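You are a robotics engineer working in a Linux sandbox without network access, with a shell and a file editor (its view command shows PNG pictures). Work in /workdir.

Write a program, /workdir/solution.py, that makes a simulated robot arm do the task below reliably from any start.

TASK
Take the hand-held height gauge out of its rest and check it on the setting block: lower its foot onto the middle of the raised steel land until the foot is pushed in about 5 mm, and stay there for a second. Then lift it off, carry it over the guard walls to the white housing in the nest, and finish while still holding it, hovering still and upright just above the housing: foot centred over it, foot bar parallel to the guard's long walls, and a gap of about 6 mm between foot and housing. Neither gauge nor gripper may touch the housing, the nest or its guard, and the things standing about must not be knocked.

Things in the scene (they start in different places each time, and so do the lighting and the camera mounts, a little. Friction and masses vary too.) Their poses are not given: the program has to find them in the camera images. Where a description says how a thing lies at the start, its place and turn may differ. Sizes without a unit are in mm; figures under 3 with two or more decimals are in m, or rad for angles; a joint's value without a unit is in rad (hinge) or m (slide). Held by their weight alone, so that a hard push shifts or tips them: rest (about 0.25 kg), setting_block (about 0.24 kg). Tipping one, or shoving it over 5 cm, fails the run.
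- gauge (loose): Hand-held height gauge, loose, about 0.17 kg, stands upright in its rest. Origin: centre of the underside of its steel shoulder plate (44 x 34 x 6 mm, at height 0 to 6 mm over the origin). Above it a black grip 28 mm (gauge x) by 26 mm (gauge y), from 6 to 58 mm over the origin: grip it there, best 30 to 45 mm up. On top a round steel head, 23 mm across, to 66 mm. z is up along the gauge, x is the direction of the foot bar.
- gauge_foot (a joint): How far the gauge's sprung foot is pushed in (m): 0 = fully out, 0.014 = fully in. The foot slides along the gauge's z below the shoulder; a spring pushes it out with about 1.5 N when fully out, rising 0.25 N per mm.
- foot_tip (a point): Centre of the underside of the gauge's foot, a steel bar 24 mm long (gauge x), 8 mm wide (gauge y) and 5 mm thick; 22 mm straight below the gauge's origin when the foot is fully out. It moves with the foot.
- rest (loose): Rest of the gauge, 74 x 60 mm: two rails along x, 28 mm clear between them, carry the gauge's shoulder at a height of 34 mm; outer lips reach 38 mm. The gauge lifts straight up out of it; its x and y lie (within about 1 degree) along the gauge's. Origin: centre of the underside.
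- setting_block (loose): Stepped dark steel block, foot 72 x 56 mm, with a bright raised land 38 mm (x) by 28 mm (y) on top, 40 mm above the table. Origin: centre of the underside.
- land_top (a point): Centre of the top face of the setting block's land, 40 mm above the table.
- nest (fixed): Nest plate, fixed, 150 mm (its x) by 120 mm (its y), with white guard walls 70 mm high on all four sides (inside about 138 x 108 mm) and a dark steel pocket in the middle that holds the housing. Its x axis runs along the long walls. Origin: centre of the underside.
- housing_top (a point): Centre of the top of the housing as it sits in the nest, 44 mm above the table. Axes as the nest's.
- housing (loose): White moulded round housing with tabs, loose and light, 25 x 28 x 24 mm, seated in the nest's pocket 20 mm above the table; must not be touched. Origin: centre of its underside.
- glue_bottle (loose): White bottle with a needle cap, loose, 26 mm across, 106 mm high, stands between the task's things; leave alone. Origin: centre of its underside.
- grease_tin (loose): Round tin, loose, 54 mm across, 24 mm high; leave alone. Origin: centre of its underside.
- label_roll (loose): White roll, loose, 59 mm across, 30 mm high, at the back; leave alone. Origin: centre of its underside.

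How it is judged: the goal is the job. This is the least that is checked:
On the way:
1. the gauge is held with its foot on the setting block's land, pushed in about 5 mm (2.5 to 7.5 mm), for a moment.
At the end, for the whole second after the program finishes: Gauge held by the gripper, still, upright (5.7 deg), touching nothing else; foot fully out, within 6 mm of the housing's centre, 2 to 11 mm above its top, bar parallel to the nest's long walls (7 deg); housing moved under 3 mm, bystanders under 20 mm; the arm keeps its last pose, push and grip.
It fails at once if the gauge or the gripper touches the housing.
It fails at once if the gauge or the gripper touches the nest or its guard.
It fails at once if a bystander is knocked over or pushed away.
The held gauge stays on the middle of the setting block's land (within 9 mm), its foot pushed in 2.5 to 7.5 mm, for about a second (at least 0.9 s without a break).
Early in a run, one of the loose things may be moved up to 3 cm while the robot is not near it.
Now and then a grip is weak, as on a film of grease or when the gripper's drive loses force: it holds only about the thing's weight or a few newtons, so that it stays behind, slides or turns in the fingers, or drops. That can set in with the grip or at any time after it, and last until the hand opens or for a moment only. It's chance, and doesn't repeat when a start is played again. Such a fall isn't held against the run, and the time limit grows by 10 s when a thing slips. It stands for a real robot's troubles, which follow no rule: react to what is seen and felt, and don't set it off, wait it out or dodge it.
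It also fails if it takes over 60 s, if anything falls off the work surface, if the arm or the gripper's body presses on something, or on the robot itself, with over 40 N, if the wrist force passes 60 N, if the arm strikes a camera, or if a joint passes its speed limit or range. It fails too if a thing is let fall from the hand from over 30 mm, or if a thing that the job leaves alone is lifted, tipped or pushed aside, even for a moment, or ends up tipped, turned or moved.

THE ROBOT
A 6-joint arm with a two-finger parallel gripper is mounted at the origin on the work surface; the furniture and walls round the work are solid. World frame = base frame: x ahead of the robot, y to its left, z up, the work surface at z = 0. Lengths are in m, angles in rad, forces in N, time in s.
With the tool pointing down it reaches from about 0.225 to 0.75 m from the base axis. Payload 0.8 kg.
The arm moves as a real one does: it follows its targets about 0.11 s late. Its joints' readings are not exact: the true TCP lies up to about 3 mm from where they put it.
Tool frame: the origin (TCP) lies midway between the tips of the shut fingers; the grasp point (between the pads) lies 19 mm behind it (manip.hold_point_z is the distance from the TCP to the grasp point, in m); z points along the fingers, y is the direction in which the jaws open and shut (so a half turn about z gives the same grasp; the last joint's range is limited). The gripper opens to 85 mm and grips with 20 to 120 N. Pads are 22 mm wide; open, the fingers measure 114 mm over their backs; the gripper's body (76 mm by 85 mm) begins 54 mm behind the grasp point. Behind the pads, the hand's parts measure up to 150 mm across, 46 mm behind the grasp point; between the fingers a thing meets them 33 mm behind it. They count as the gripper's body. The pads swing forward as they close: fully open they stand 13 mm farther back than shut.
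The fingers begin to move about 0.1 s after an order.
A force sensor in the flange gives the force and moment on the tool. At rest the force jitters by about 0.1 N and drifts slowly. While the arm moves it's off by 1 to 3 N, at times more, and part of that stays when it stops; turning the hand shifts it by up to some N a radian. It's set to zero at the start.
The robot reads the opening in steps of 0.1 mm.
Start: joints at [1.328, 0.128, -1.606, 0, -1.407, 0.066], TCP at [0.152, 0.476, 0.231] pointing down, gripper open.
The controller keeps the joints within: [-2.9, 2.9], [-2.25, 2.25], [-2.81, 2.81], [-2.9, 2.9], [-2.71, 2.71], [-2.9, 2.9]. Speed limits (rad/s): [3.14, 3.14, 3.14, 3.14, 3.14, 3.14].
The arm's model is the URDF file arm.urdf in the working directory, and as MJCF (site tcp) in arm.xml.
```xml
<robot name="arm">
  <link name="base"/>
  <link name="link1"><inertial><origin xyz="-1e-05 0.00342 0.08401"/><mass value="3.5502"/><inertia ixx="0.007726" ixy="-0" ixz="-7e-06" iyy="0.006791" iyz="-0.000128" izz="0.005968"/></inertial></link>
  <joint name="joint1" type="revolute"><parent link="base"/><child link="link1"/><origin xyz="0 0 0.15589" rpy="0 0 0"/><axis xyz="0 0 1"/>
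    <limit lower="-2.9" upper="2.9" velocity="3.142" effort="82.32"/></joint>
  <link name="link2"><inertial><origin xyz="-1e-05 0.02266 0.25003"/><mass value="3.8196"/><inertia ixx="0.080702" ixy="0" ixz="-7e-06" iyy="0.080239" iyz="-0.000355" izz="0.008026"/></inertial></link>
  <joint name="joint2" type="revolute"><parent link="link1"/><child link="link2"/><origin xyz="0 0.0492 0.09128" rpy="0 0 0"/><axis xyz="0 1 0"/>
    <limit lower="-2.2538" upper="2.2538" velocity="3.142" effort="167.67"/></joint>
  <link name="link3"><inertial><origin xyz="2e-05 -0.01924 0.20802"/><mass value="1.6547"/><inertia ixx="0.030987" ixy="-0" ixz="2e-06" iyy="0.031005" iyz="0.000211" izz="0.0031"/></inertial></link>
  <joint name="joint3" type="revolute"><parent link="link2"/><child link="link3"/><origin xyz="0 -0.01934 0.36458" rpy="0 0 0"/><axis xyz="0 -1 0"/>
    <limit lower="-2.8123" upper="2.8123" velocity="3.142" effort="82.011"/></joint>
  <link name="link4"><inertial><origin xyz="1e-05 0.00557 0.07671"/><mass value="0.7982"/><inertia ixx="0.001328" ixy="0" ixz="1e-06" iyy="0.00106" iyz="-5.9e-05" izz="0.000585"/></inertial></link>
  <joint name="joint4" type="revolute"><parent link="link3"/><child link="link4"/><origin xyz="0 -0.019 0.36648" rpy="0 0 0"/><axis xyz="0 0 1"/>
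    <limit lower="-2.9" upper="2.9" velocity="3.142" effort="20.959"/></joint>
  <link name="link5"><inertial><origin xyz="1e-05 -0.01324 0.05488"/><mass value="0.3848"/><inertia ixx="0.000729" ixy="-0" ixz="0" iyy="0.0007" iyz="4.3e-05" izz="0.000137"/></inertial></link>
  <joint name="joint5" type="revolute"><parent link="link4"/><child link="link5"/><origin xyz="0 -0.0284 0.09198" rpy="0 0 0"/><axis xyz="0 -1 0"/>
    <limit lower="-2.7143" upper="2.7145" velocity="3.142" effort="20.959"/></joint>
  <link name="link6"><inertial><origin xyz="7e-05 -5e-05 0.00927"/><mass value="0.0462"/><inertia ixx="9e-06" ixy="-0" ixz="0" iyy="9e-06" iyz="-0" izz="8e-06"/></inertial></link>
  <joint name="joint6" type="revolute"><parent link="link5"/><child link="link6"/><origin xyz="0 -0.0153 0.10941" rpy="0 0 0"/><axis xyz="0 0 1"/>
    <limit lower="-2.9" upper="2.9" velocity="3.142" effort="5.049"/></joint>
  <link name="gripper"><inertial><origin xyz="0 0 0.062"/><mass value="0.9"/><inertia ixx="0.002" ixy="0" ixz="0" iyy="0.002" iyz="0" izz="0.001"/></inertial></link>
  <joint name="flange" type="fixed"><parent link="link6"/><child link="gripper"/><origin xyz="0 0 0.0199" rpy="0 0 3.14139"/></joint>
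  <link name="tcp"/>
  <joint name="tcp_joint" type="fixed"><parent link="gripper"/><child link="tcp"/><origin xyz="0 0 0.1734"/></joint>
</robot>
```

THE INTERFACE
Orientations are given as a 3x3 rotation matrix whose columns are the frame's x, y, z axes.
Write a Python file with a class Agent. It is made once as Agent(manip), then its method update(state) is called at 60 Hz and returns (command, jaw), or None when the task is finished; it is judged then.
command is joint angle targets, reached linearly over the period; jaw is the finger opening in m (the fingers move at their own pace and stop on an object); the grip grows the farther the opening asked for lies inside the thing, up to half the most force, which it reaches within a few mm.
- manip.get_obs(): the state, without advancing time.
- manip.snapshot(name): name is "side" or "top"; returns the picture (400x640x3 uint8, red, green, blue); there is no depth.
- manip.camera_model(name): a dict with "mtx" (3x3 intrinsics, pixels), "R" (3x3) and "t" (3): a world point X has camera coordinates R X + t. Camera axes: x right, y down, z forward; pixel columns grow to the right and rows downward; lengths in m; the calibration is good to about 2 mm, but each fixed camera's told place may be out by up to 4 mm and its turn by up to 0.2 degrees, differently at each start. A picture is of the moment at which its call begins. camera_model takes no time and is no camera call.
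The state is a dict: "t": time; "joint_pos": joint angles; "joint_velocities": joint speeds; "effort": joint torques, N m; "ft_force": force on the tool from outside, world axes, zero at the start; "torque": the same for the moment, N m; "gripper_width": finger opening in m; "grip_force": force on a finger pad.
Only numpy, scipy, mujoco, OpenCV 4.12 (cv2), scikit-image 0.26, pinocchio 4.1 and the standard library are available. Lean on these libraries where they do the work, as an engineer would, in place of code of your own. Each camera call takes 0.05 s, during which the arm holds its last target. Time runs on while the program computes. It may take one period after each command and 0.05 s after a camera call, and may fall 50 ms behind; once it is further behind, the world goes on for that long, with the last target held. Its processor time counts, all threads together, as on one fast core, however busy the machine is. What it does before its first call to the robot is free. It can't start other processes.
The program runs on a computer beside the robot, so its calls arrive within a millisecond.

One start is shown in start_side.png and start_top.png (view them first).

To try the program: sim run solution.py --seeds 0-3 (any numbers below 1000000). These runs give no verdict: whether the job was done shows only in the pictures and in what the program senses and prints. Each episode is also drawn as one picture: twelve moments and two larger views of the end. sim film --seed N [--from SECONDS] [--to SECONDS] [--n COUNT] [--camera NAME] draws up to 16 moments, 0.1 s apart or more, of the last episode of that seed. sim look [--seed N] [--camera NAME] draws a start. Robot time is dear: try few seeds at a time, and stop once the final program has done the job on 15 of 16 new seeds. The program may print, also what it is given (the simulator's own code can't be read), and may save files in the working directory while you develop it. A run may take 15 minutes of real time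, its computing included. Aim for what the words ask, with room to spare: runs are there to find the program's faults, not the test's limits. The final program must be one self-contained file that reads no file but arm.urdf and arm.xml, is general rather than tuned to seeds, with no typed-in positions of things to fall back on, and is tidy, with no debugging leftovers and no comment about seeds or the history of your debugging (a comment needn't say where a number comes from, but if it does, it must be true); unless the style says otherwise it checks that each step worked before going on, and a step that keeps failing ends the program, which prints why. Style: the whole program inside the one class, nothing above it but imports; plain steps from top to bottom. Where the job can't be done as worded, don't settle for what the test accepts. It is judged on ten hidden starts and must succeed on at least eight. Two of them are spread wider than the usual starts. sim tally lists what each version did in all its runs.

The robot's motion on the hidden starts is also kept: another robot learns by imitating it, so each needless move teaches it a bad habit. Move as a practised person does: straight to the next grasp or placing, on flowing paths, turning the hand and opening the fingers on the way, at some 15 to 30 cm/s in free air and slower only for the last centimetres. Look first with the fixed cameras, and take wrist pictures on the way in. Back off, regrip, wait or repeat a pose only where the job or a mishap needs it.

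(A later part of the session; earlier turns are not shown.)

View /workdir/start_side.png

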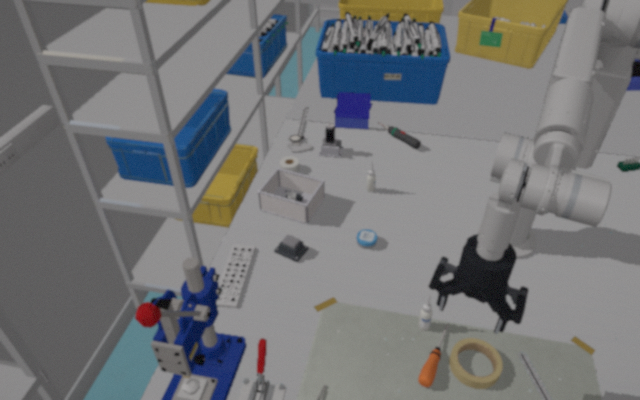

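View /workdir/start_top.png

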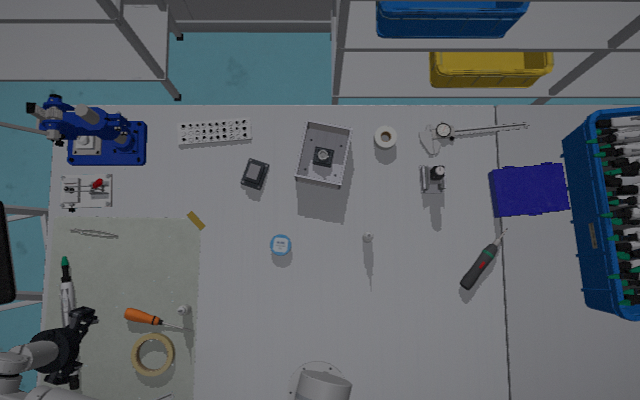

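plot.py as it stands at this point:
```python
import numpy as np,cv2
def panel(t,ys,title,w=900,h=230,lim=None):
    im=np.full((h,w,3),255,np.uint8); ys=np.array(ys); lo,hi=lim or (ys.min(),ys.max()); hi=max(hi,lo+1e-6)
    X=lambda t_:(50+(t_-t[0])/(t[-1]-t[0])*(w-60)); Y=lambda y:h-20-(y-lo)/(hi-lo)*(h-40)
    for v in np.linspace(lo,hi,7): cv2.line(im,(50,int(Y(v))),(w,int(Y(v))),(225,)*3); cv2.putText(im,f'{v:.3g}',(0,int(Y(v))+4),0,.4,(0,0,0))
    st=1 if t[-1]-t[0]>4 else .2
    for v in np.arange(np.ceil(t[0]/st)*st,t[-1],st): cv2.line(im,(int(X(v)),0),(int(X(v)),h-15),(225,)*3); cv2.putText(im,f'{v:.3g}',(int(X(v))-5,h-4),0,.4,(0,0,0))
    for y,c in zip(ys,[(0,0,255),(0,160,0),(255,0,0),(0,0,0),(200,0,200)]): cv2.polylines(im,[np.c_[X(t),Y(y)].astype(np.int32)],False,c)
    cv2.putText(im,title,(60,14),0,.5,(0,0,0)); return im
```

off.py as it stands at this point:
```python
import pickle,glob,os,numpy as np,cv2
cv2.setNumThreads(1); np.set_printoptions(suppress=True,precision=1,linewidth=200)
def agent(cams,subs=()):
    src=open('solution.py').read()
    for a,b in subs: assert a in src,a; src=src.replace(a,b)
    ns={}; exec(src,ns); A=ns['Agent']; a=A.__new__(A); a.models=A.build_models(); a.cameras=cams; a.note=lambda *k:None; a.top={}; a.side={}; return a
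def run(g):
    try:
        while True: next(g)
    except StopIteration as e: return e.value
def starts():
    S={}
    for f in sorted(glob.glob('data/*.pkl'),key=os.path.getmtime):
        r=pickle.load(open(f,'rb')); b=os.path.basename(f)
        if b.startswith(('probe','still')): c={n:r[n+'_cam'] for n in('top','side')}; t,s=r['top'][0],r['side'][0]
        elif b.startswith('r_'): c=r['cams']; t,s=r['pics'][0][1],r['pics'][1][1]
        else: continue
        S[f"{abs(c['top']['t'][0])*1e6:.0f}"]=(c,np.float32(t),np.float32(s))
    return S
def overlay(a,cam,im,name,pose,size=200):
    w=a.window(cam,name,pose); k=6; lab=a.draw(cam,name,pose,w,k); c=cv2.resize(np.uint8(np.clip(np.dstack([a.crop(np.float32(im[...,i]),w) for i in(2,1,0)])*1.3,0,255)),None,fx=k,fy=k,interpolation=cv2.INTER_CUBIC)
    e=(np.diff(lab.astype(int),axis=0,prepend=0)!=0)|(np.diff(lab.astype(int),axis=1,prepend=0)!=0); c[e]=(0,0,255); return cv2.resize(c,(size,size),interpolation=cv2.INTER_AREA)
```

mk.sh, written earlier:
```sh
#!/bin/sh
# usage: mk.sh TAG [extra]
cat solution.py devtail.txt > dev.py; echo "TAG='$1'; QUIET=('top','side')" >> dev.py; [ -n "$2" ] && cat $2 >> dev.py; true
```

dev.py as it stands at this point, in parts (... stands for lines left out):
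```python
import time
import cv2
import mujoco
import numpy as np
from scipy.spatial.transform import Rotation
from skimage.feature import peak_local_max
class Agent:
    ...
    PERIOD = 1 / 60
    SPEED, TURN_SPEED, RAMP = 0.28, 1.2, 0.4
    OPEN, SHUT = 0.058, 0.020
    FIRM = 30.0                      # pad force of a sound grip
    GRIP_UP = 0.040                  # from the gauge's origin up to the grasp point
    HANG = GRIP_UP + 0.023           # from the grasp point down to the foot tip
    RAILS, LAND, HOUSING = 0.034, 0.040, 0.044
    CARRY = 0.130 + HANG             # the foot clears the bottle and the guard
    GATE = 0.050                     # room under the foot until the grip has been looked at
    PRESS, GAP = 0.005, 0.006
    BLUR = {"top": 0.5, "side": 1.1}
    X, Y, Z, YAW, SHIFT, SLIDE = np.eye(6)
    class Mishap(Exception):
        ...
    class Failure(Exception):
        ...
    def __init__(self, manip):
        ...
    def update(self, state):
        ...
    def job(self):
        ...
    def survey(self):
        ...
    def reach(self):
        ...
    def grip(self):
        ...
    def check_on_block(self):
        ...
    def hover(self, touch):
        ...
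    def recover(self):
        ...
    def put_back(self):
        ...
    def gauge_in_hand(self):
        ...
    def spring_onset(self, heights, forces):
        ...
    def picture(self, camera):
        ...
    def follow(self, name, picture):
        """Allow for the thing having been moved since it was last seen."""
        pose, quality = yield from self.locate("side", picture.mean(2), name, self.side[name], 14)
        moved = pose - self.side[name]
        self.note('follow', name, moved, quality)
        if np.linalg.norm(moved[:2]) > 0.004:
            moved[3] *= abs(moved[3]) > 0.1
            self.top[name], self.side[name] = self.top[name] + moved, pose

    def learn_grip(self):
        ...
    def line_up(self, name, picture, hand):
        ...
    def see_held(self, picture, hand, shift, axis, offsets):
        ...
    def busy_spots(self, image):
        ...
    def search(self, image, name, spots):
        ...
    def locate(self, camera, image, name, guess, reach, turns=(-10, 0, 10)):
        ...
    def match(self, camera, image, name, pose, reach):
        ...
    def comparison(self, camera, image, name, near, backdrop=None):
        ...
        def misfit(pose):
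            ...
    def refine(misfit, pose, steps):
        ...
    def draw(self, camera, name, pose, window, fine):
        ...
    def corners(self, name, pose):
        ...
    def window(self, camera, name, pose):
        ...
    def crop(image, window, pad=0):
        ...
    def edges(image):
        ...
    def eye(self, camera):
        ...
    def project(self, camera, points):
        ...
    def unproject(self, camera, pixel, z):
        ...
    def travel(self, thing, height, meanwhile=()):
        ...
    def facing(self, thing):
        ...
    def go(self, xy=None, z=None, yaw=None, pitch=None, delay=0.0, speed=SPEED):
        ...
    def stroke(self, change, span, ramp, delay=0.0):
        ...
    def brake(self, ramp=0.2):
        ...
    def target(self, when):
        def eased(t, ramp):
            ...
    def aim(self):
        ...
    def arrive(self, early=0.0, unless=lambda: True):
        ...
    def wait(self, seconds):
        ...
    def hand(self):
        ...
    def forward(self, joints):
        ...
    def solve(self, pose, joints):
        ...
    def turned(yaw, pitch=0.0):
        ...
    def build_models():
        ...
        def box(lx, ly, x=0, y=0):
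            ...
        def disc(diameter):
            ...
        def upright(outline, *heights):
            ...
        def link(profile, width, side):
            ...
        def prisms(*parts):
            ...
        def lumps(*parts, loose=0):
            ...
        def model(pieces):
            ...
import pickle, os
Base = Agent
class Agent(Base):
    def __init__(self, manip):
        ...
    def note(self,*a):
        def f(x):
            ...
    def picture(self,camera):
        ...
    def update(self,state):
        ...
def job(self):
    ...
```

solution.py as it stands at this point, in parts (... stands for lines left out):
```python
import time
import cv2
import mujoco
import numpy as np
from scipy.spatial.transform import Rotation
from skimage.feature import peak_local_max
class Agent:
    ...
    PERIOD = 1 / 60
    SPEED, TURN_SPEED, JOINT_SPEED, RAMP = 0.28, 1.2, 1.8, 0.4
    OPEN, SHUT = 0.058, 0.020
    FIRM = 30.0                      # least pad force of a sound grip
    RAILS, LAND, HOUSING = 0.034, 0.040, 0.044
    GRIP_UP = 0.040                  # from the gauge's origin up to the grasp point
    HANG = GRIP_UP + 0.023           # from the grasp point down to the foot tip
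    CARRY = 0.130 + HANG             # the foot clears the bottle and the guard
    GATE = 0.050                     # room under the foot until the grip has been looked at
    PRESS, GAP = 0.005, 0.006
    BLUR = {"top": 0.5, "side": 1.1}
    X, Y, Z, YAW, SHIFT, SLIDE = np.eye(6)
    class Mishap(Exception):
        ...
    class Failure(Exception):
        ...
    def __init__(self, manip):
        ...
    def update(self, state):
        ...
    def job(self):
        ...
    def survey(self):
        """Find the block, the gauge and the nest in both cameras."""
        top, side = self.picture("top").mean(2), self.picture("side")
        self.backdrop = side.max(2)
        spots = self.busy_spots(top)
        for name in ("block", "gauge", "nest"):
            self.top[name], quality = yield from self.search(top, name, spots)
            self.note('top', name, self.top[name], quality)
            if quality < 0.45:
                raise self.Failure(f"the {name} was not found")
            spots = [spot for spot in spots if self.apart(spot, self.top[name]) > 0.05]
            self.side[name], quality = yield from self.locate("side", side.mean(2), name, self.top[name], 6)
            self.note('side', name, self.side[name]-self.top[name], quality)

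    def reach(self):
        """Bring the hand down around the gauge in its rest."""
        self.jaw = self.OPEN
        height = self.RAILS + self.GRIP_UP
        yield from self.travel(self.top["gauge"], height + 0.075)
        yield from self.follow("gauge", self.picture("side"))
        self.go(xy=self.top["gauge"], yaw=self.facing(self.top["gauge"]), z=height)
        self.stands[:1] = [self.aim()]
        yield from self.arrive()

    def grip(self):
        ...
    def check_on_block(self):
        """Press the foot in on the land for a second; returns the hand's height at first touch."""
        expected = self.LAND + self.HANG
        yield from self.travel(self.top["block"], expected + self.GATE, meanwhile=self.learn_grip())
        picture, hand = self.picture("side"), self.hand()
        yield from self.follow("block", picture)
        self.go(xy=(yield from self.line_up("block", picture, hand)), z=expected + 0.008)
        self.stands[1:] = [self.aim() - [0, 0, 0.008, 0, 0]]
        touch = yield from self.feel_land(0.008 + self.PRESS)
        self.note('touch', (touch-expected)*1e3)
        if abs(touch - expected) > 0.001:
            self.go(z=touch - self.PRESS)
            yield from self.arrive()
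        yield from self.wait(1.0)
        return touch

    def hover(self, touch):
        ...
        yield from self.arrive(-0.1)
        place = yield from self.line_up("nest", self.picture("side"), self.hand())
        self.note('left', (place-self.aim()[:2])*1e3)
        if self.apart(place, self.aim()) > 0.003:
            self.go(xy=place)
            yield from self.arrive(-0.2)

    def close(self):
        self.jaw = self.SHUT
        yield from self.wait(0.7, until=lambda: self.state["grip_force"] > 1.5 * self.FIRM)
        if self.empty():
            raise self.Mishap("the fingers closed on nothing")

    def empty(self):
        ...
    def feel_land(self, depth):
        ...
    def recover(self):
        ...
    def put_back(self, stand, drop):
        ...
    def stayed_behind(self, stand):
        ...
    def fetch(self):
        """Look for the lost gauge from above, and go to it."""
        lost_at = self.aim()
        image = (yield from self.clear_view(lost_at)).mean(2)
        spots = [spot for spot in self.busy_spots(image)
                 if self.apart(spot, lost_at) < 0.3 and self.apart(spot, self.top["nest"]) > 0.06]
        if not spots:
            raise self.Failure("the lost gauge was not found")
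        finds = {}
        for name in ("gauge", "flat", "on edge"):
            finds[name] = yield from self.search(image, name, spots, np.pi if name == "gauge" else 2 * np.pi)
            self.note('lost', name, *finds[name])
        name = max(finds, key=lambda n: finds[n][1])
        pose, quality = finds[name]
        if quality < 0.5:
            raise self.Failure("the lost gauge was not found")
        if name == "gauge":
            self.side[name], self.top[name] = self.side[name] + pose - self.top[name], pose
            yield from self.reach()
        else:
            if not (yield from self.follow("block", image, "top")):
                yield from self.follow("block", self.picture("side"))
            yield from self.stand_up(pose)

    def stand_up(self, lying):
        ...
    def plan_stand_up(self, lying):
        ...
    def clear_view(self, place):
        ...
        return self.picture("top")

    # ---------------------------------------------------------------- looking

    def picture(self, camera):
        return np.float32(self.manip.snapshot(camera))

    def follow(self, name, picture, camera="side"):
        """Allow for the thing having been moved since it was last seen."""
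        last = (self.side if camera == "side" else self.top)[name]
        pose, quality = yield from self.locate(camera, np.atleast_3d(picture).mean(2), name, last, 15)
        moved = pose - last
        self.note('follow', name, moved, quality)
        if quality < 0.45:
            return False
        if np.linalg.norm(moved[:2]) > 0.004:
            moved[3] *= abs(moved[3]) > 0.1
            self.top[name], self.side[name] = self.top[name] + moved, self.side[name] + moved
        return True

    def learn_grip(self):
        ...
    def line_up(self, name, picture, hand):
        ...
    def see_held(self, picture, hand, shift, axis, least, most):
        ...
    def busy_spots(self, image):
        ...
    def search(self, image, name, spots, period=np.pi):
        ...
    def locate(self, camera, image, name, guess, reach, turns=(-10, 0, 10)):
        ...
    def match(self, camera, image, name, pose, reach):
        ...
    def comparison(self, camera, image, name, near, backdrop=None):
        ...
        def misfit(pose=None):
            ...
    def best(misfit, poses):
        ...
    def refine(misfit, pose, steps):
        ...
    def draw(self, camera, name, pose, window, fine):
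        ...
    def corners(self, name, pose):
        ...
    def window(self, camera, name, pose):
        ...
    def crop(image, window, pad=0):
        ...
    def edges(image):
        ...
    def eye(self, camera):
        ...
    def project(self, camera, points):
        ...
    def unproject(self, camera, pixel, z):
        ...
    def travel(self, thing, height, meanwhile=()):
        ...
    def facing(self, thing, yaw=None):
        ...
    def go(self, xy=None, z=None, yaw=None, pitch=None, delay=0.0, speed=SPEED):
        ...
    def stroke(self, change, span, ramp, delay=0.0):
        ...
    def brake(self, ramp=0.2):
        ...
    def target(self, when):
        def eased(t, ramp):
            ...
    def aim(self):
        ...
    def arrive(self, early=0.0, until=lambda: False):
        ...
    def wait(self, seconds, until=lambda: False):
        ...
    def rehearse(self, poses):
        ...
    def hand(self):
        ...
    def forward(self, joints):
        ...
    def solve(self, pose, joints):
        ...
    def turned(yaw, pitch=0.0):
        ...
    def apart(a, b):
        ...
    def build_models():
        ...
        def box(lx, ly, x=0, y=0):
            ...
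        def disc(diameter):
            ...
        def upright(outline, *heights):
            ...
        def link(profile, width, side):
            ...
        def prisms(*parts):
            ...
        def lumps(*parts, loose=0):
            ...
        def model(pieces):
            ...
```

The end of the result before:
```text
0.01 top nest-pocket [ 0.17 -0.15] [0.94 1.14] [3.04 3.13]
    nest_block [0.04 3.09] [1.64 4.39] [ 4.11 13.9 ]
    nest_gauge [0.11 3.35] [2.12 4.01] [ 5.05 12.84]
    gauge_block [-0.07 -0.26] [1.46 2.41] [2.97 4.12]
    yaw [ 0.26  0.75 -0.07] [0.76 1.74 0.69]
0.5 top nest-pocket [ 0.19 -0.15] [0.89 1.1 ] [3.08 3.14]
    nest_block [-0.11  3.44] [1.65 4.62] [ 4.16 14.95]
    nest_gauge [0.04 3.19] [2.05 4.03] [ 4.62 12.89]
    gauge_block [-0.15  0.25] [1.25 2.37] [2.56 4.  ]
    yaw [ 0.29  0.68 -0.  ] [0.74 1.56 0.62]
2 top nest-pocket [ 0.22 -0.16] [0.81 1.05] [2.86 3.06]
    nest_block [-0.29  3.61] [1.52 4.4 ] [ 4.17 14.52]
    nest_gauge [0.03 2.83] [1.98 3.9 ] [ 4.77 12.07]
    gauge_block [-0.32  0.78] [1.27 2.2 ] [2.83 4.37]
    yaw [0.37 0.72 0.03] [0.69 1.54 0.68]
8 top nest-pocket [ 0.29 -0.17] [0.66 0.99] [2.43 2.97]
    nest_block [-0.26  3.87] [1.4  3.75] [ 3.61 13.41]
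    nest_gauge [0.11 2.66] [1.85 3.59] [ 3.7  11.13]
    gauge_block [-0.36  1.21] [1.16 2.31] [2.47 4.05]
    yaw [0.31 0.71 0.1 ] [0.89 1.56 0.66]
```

```bash
cd /workdir; cat > ed.py <<'E'
s=open('/workdir/solution.py').read()
def rep(a,b):
    global s
    assert s.count(a)==1,(a,s.count(a)); s=s.replace(a,b)
def between(a,b,new):
    global s
    i=s.index(a); j=s.index(b,i); s=s[:i]+new+s[j:]
def save(): open('/workdir/solution.py','w').write(s)
E
python3 - <<'E'
from ed import *
rep('''            self.note('side', name, self.side[name]-self.top[name], quality)
''','''            self.note('side', name, self.side[name]-self.top[name], quality)
        # The cameras differ by much the same everywhere; a side fit that strays from that is replaced.
        usual = np.median([self.side[name] - self.top[name] for name in self.top], axis=0)
        for name, pose in self.top.items():
            if (np.abs(self.side[name] - pose - usual)[:2] > [0.0045, 0.012]).any():
                self.note('replaced', name)
                self.side[name] = pose + usual
''')
rep('''        yield from self.travel(self.top["gauge"], height + 0.075)
        yield from self.follow("gauge", self.picture("side"))
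''','''        yield from self.approach("gauge", height + 0.075)
''')
rep('''        yield from self.travel(self.top["block"], expected + self.GATE, meanwhile=self.learn_grip())
        picture, hand = self.picture("side"), self.hand()
        yield from self.follow("block", picture)
''','''        picture, hand = yield from self.approach("block", expected + self.GATE, meanwhile=self.learn_grip())
''')
rep('''    def close(self):''','''    def approach(self, name, height, meanwhile=()):
        """Come in over a loose thing and see where it is now; returns the side picture and the hand's pose."""
        yield from self.travel(self.top[name], height, meanwhile)
        picture, hand = self.picture("side"), self.hand()
        if (yield from self.follow(name, "side", picture)):
            return picture, hand
        from_above = yield from self.clear_view(self.top[name])
        if not (yield from self.follow(name, "top", from_above)):
            raise self.Failure(f"the {name} is no longer to be seen")
        yield from self.travel(self.top[name], height)
        return self.picture("side"), self.hand()

    def close(self):''')
rep('def follow(self, name, picture, camera="side"):','def follow(self, name, camera, picture):')
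rep('np.atleast_3d(picture).mean(2)','picture.mean(2)')
rep('''        image = (yield from self.clear_view(lost_at)).mean(2)
''','''        picture = yield from self.clear_view(lost_at)
        image = picture.mean(2)
''')
rep('self.follow("block", image, "top")','self.follow("block", "top", picture)')
rep('self.follow("block", self.picture("side"))','self.follow("block", "side", self.picture("side"))')
save()
E
cat > inj.txt <<'E'
# development only: let go of the gauge once, a set time after the first grip
_upd=Agent.update
def update(self,state):
    r=_upd(self,state)
    if self.holding and not hasattr(self,'t0'):
        self.t0=state['t']+WHEN[int(abs(self.cameras['top']['t'][0])*1e6)%len(WHEN)]; print('inject at',round(self.t0,2))
    if r is not None and hasattr(self,'t0') and self.t0<state['t']<self.t0+DUR: return r[0],WIDTH
    return r
Agent.update=update
E
./mk.sh b; sim run dev.py --seeds 26-29 | grep -v -e drawn -e printed; ./mk.sh fall inj.txt; echo "WHEN=[1.1];DUR=.3;WIDTH=.031" >> dev.py;  sim run dev.py --seeds 22-25 | grep -v -e drawn -e printed
```

```text
seed 26: ran (13.42 s)
  peaks (forces smoothed over 0.04 s; joint_speed as a share of its limit): {'wrist_N': 4.27, 'joint_speed': 0.49}
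    3.92 follow gauge [-0.4, -0.1, 0.0, 0.1, 0.0, 0.0] 0.74
    5.00 grip [-3.0, 3.7, 0.0, 0.0, -4.8, 0.0] 0.82
    6.40 follow block [19.2, 12.1, 0.0, -0.0, 0.0, 0.0] 0.73
    6.48 lineup block [-0.9, 3.5, 0.0, 0.0, -4.8, -0.5] 0.75 [3.8, 0.7]
    8.13 onset 0.54
    8.13 touch -0.05
    11.00 lineup nest [-2.6, 8.8, 0.0, 0.0, -4.8, 1.1] 0.83 [5.1, -1.3]
    12.12 lineup nest [-2.5, 5.8, 0.0, 0.0, -4.8, -0.9] 0.85 [5.0, 1.7]
    12.12 left [0.2, 0.9]
    1268_b
seed 27: ran (15.73 s)
  peaks (forces smoothed over 0.04 s; joint_speed as a share of its limit): {'wrist_N': 3.53, 'joint_speed': 0.29}
    1.55 replaced nest
    5.05 follow gauge [0.6, 0.4, 0.0, -0.2, 0.0, 0.0] 0.57
    6.10 grip [-8.2, 9.1, 0.0, 0.0, -2.4, 0.0] 0.86
    7.97 follow block [12.5, -25.6, 0.0, -0.1, 0.0, 0.0] 0.73
    8.05 lineup block [-7.4, 6.1, 0.0, 0.0, -2.4, 1.9] 0.86 [-1.7, 1.4]
    9.67 onset 0.20
    9.67 touch -0.01
    13.28 lineup nest [-4.8, 3.5, 0.0, 0.0, -2.4, 0.9] 0.78 [-4.3, 5.6]
    14.43 lineup nest [-4.6, 2.9, 0.0, 0.0, -2.4, 1.9] 0.73 [-4.4, 6.1]
    14.43 left [-0.1, -0.0]
    28743_b
seed 28: ran (14.95 s, 0.05 s of it while the program computed)
  peaks (forces smoothed over 0.04 s; joint_speed as a share of its limit): {'wrist_N': 3.28, 'joint_speed': 0.22}
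    4.45 follow gauge [-0.2, -0.0, 0.0, 0.0, 0.0, 0.0] 0.74
    5.50 grip [-3.1, 8.3, 0.0, 0.0, -4.5, 0.0] 0.78
    7.48 follow block [-19.3, 14.9, 0.0, 0.1, 0.0, 0.0] 0.77
    7.57 lineup block [-2.5, 6.0, 0.0, 0.0, -4.5, 0.7] 0.78 [4.6, -2.3]
    9.20 onset 0.19
    9.20 touch -0.22
    12.52 lineup nest [-2.1, 9.3, 0.0, 0.0, -4.5, 0.8] 0.86 [4.2, -2.0]
    13.65 lineup nest [-2.4, 8.4, 0.0, 0.0, -4.5, 1.4] 0.88 [4.6, -1.0]
    13.65 left [0.4, 0.3]
    5766_b
seed 29: ran (14.28 s)
  peaks (forces smoothed over 0.04 s; joint_speed as a share of its limit): {'wrist_N': 4.5, 'joint_speed': 0.33}
    4.55 follow gauge [0.3, 1.1, 0.0, 2.7, 0.0, 0.0] 0.66
    5.60 grip [-1.3, 11.8, 0.0, 0.0, -2.5, 0.0] 0.83
    7.73 follow block [-9.3, 28.2, 0.0, -0.6, 0.0, 0.0] 0.57
    7.80 lineup block [-3.9, 9.8, 0.0, 0.0, -2.5, -0.8] 0.83 [6.9, -3.9]
    9.43 onset 0.22
    9.43 touch -0.20
    11.87 lineup nest [0.9, 6.7, 0.0, 0.0, -2.5, 0.1] 0.86 [3.8, 2.7]
    12.98 lineup nest [-1.7, 6.7, 0.0, 0.0, -2.5, 0.3] 0.82 [6.3, 2.7]
    12.98 left [2.5, 0.2]
    2410_b
4 run
seed 22: ran (26.18 s)
  peaks (forces smoothed over 0.04 s; joint_speed as a share of its limit): {'wrist_N': 54.67, 'joint_speed': 0.29}
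    3.13 follow gauge [-0.1, 0.5, 0.0, -0.9, 0.0, 0.0] 0.70
    inject at 5.18
    4.18 grip [-3.0, -1.7, 0.0, 0.0, 5.2, 0.0] 0.73
    Mishap: the grip went weak
    8.50 lost gauge [540.3, 303.5, 0.0, 15.6, 0.0, 0.0] 0.43
    8.68 lost flat [491.6, 68.5, 0.0, 284.9, 0.0, 0.0] 0.78
    8.87 lost on edge [490.9, 68.8, 0.0, 285.6, 0.0, 0.0] 0.72
    8.92 follow block [-39.8, 35.7, 0.0, 9.8, 0.0, 0.0] 0.15
    9.00 follow block [16.7, -7.5, 0.0, -0.9, 0.0, 0.0] 0.80
    9.12 plan 1.76 16 [0.5, 0.1, 0.0, 1.8, -0.6] [0.4, -0.3, 0.2, 0.8, 1.0] -1
    Mishap: the fingers closed on nothing
    14.78 lost gauge [540.3, 303.5, 0.0, 15.9, 0.0, 0.0] 0.44
    14.93 lost flat [491.6, 68.5, 0.0, 284.9, 0.0, 0.0] 0.78
    15.07 lost on edge [490.8, 68.8, 0.0, 285.5, 0.0, 0.0] 0.72
    15.08 follow block [0.5, -2.8, 0.0, -1.3, 0.0, 0.0] 0.40
    15.18 follow block [-1.4, 0.7, 0.0, -0.7, 0.0, 0.0] 0.78
    15.30 plan 1.87 16 [0.5, 0.1, 0.0, 1.8, -0.6] [0.4, -0.3, 0.2, 0.8, 1.0] -1
    Mishap: the fingers closed on nothing
    21.28 lost gauge [540.3, 303.5, 0.0, 15.5, 0.0, 0.0] 0.44
    21.45 lost flat [491.5, 68.5, 0.0, 284.9, 0.0, 0.0] 0.78
    21.62 lost on edge [490.8, 68.8, 0.0, 285.6, 0.0, 0.0] 0.72
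    21.65 follow block [0.5, -2.9, 0.0, -1.3, 0.0, 0.0] 0.39
    21.73 follow block [-1.4, 0.6, 0.0, -0.5, 0.0, 0.0] 0.78
    21.82 plan 1.86 16 [0.5, 0.1, 0.0, 1.8, -0.6] [0.4, -0.3, 0.2, 0.8, 1.0] -1
    Mishap: the fingers closed on nothing
    Stopped: four tries ended in a mishap
    3619_fall
seed 23: stopped at 14.78 s: the arm or the gripper's body pressed on something with over 40 N (gripper body on gauge_c0) (14.78 s)
  peaks (forces smoothed over 0.04 s; joint_speed as a share of its limit): {'wrist_N': 5.04, 'joint_speed': 0.27}
    4.50 follow gauge [0.3, -1.4, 0.0, 0.2, 0.0, 0.0] 0.76
    inject at 6.55
    5.55 grip [-1.4, 3.6, 0.0, 0.0, -1.2, 0.0] 0.78
    Mishap: the grip went weak
    9.92 lost gauge [641.1, -177.8, 0.0, 67.7, 0.0, 0.0] 0.36
    10.08 lost flat [592.5, -13.9, 0.0, 286.0, 0.0, 0.0] 0.58
    10.27 lost on edge [591.0, -13.0, 0.0, 285.5, 0.0, 0.0] 0.62
    10.28 follow block [11.4, -20.8, 0.0, 0.2, 0.0, 0.0] 0.69
    10.43 plan 4.22 16 [0.6, -0.0, 0.0, -1.3, 0.6] [0.7, -0.1, 0.2, -0.8, -1.0] 1
seed 24: ran (19.25 s)
  peaks (forces smoothed over 0.04 s; joint_speed as a share of its limit): {'wrist_N': 11.15, 'joint_speed': 0.5}
    4.37 follow gauge [0.0, 0.4, 0.0, 0.4, 0.0, 0.0] 0.79
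    inject at 6.42
    5.40 grip [-0.1, -6.5, 0.0, 0.0, -4.6, 0.0] 0.86
    Mishap: the grip went weak
    9.70 lost gauge [490.4, -106.3, 0.0, 167.7, 0.0, 0.0] 0.35
    9.90 lost flat [330.2, -44.5, 0.0, 135.1, 0.0, 0.0] 0.71
    10.12 lost on edge [341.1, -54.4, 0.0, 315.3, 0.0, 0.0] 0.67
    10.15 follow block [-5.2, -28.0, 0.0, 0.5, 0.0, 0.0] 0.85
    10.45 plan 4.11 28 [0.3, -0.0, 0.0, 2.4, 0.3] [0.5, -0.1, 0.2, 1.3, -1.3] 1
    Stopped: the fallen gauge could not be stood on the land
    15474_fall
seed 25: ran (18.12 s)
  peaks (forces smoothed over 0.04 s; joint_speed as a share of its limit): {'wrist_N': 10.04, 'joint_speed': 0.47}
    3.47 follow gauge [0.3, -0.1, 0.0, 0.1, 0.0, 0.0] 0.67
    inject at 5.52
    4.52 grip [-4.0, 2.6, 0.0, 0.0, 0.9, 0.0] 0.82
    5.63 follow block [15.2, -12.7, 0.0, 0.1, 0.0, 0.0] 0.85
    Mishap: the grip went weak
    6.97 stayed [6.4, 24.7, 0.0, 1.1, 0.0, 0.0] 0.26
    9.23 lost gauge [442.6, 130.9, 0.0, 183.2, 0.0, 0.0] 0.39
    9.37 lost flat [291.8, 61.6, 0.0, 159.1, 0.0, 0.0] 0.60
    9.52 lost on edge [292.6, 61.4, 0.0, 159.3, 0.0, 0.0] 0.56
    9.57 follow block [9.3, -9.1, 0.0, 5.2, 0.0, 0.0] 0.79
    9.78 plan 3.68 24 [0.3, 0.1, 0.0, 2.8, 0.3] [0.4, -0.0, 0.2, 1.7, -1.3] 1
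    Stopped: the fallen gauge could not be stood on the land
    23909_fall
4 run
```

```bash
cd /workdir; sim film --seed 22 --from 9 --to 12.5 --n 8; sim film --seed 23 --from 11 --to 14.8 --n 8; sim film --seed 24 --from 11 --to 18 --n 12; sim film --seed 25 --from 10 --to 17 --n 12
```

```text
picture: /workdir/pics/part_0_22.png
picture: /workdir/pics/part_1_23.png
picture: /workdir/pics/part_2_24.png
picture: /workdir/pics/part_3_25.png
```

View /workdir/pics/part_0_22.png

View /workdir/pics/part_1_23.png

View /workdir/pics/part_2_24.png

```bash
cd /workdir; cat > a6.py <<'E'
from plot import *; import pickle,glob,os,sys
rows=[]
for n in sys.argv[1:]:
    r=pickle.load(open(f'data/r_{n}.pkl','rb')); t0=[x[0] for x in r['notes'] if x[1]=='plan'][0]
    L=[l for l in r['log'] if t0<l['t']<t0+13]; A=lambda k:np.array([l[k] for l in L]); t=A('t')
    rows.append(panel(t,[A('ft_force')[:,2],A('hand')[:,2]*100,A('gripper_width')*200,A('grip_force')/10,A('hand')[:,4]*5],n+' Fz z(cm) width/5 grip/10 pitch*5',w=1800,h=350,lim=(-8,22)))
cv2.imwrite('m1.png',np.vstack(rows))
E
python3 a6.py 3619_fall 15474_fall 23909_fall
```

View /workdir/m1.png

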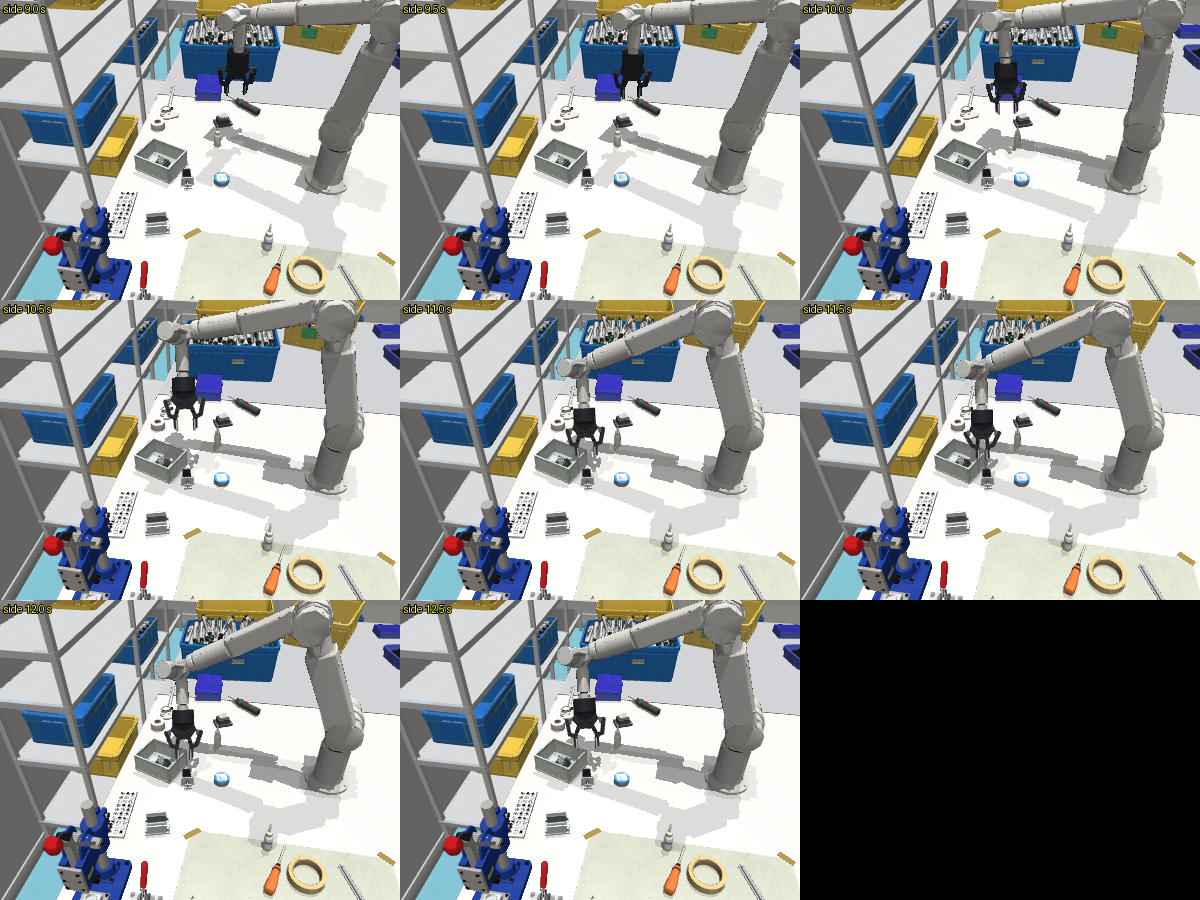

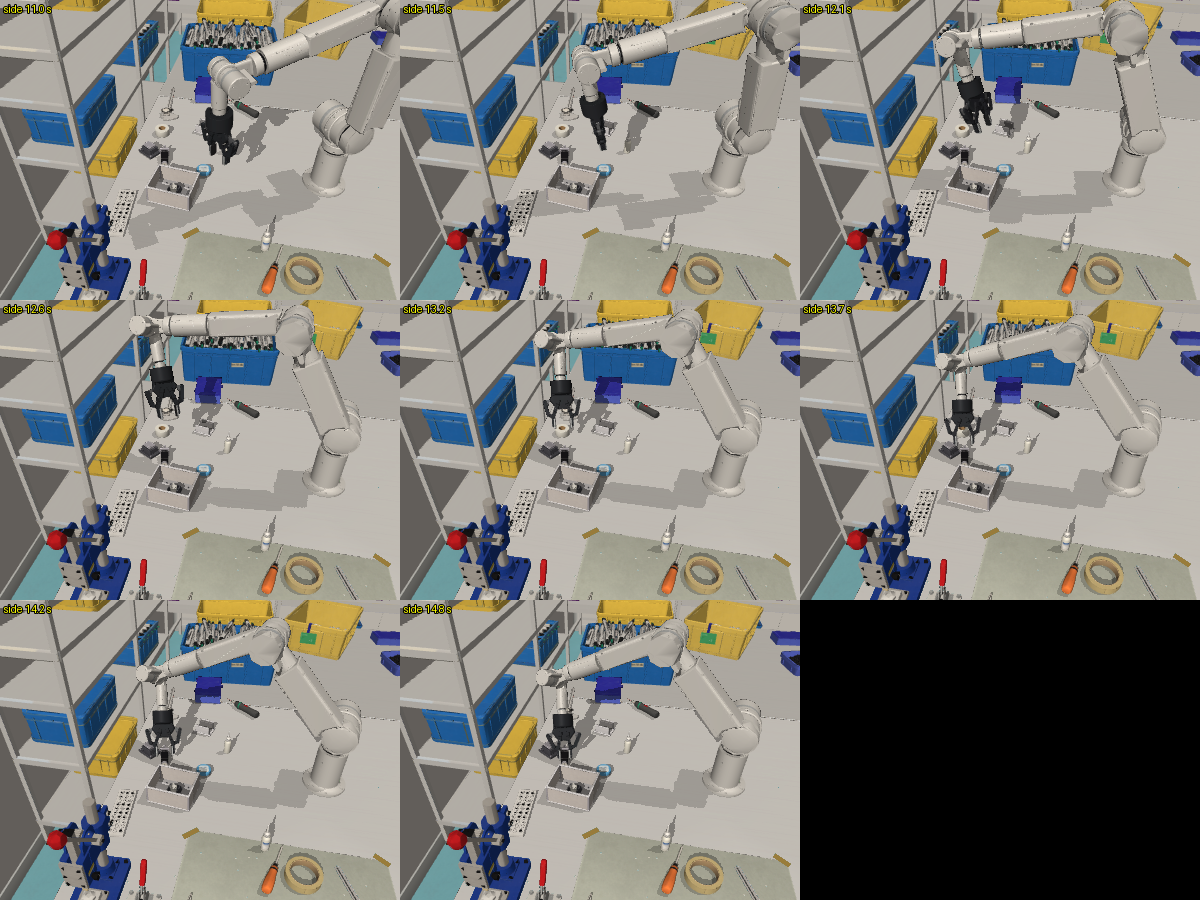

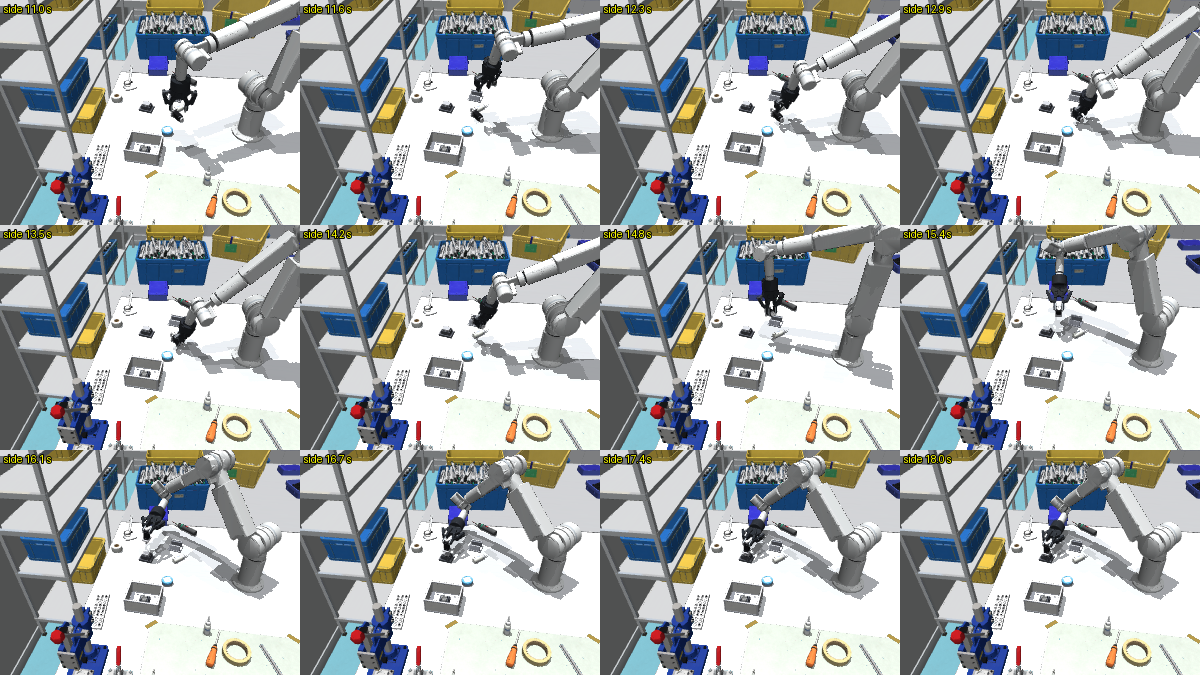

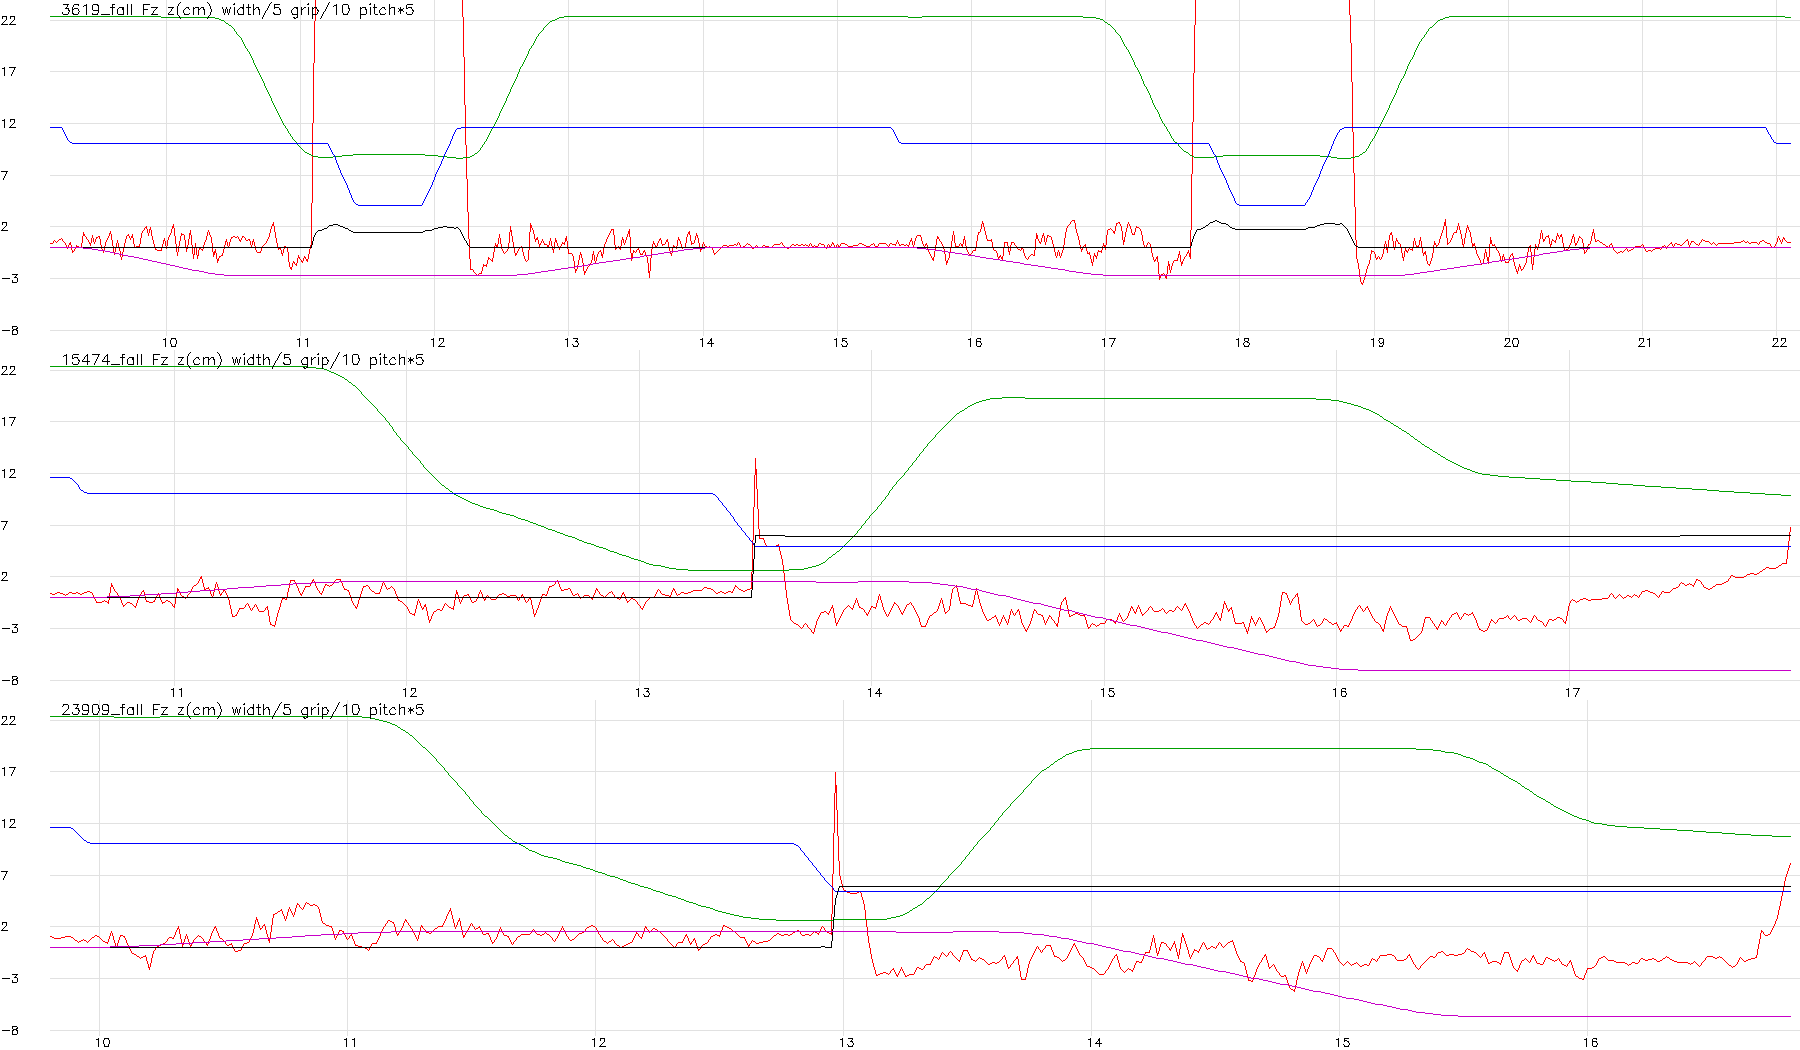

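```bash
cd /workdir; python3 - <<'E'
from off import *
T=[]
for n in ('3619','33141','15474','23909'):
    r=pickle.load(open(f'data/r_{n}_fall.pkl','rb')); a=agent(r['cams']); im=[p for p in r['pics'] if p[0]=='top'][1][1]
    N=[x for x in r['notes'] if x[1]=='lost']
    p=[x for x in N if x[2]=='flat'][0][3] if len(N)>1 else np.array([.5925,-.0139,0,np.radians(286),0,0])
    u,v=a.project('top',p[:3]); c=cv2.resize(cv2.convertScaleAbs(cv2.getRectSubPix(im,(70,70),(u,v))[...,::-1],alpha=1.3),(450,450),interpolation=cv2.INTER_CUBIC)
    T.append(np.vstack([c,overlay(a,'top',im,'flat',p,450)]))
cv2.imwrite('m0.png',np.hstack(T))
E
sim film --seed 25 --from 16.2 --to 18 --n 2
```

View /workdir/m0.png

```bash
cd /workdir; python3 - <<'E'
import cv2,glob,os,numpy as np
T=[]
for s in (23,25):
    f=max(glob.glob(f'pics/film_*_{s}.png'),key=os.path.getmtime); im=cv2.imread(f)[675:]
    T.append(cv2.resize(im[60:340,720:1080],None,fx=2.6,fy=2.6,interpolation=cv2.INTER_CUBIC))
cv2.imwrite('m1.png',np.hstack(T))
E
```

View /workdir/m1.png

```text
picture: /workdir/pics/part_4_25.png
```

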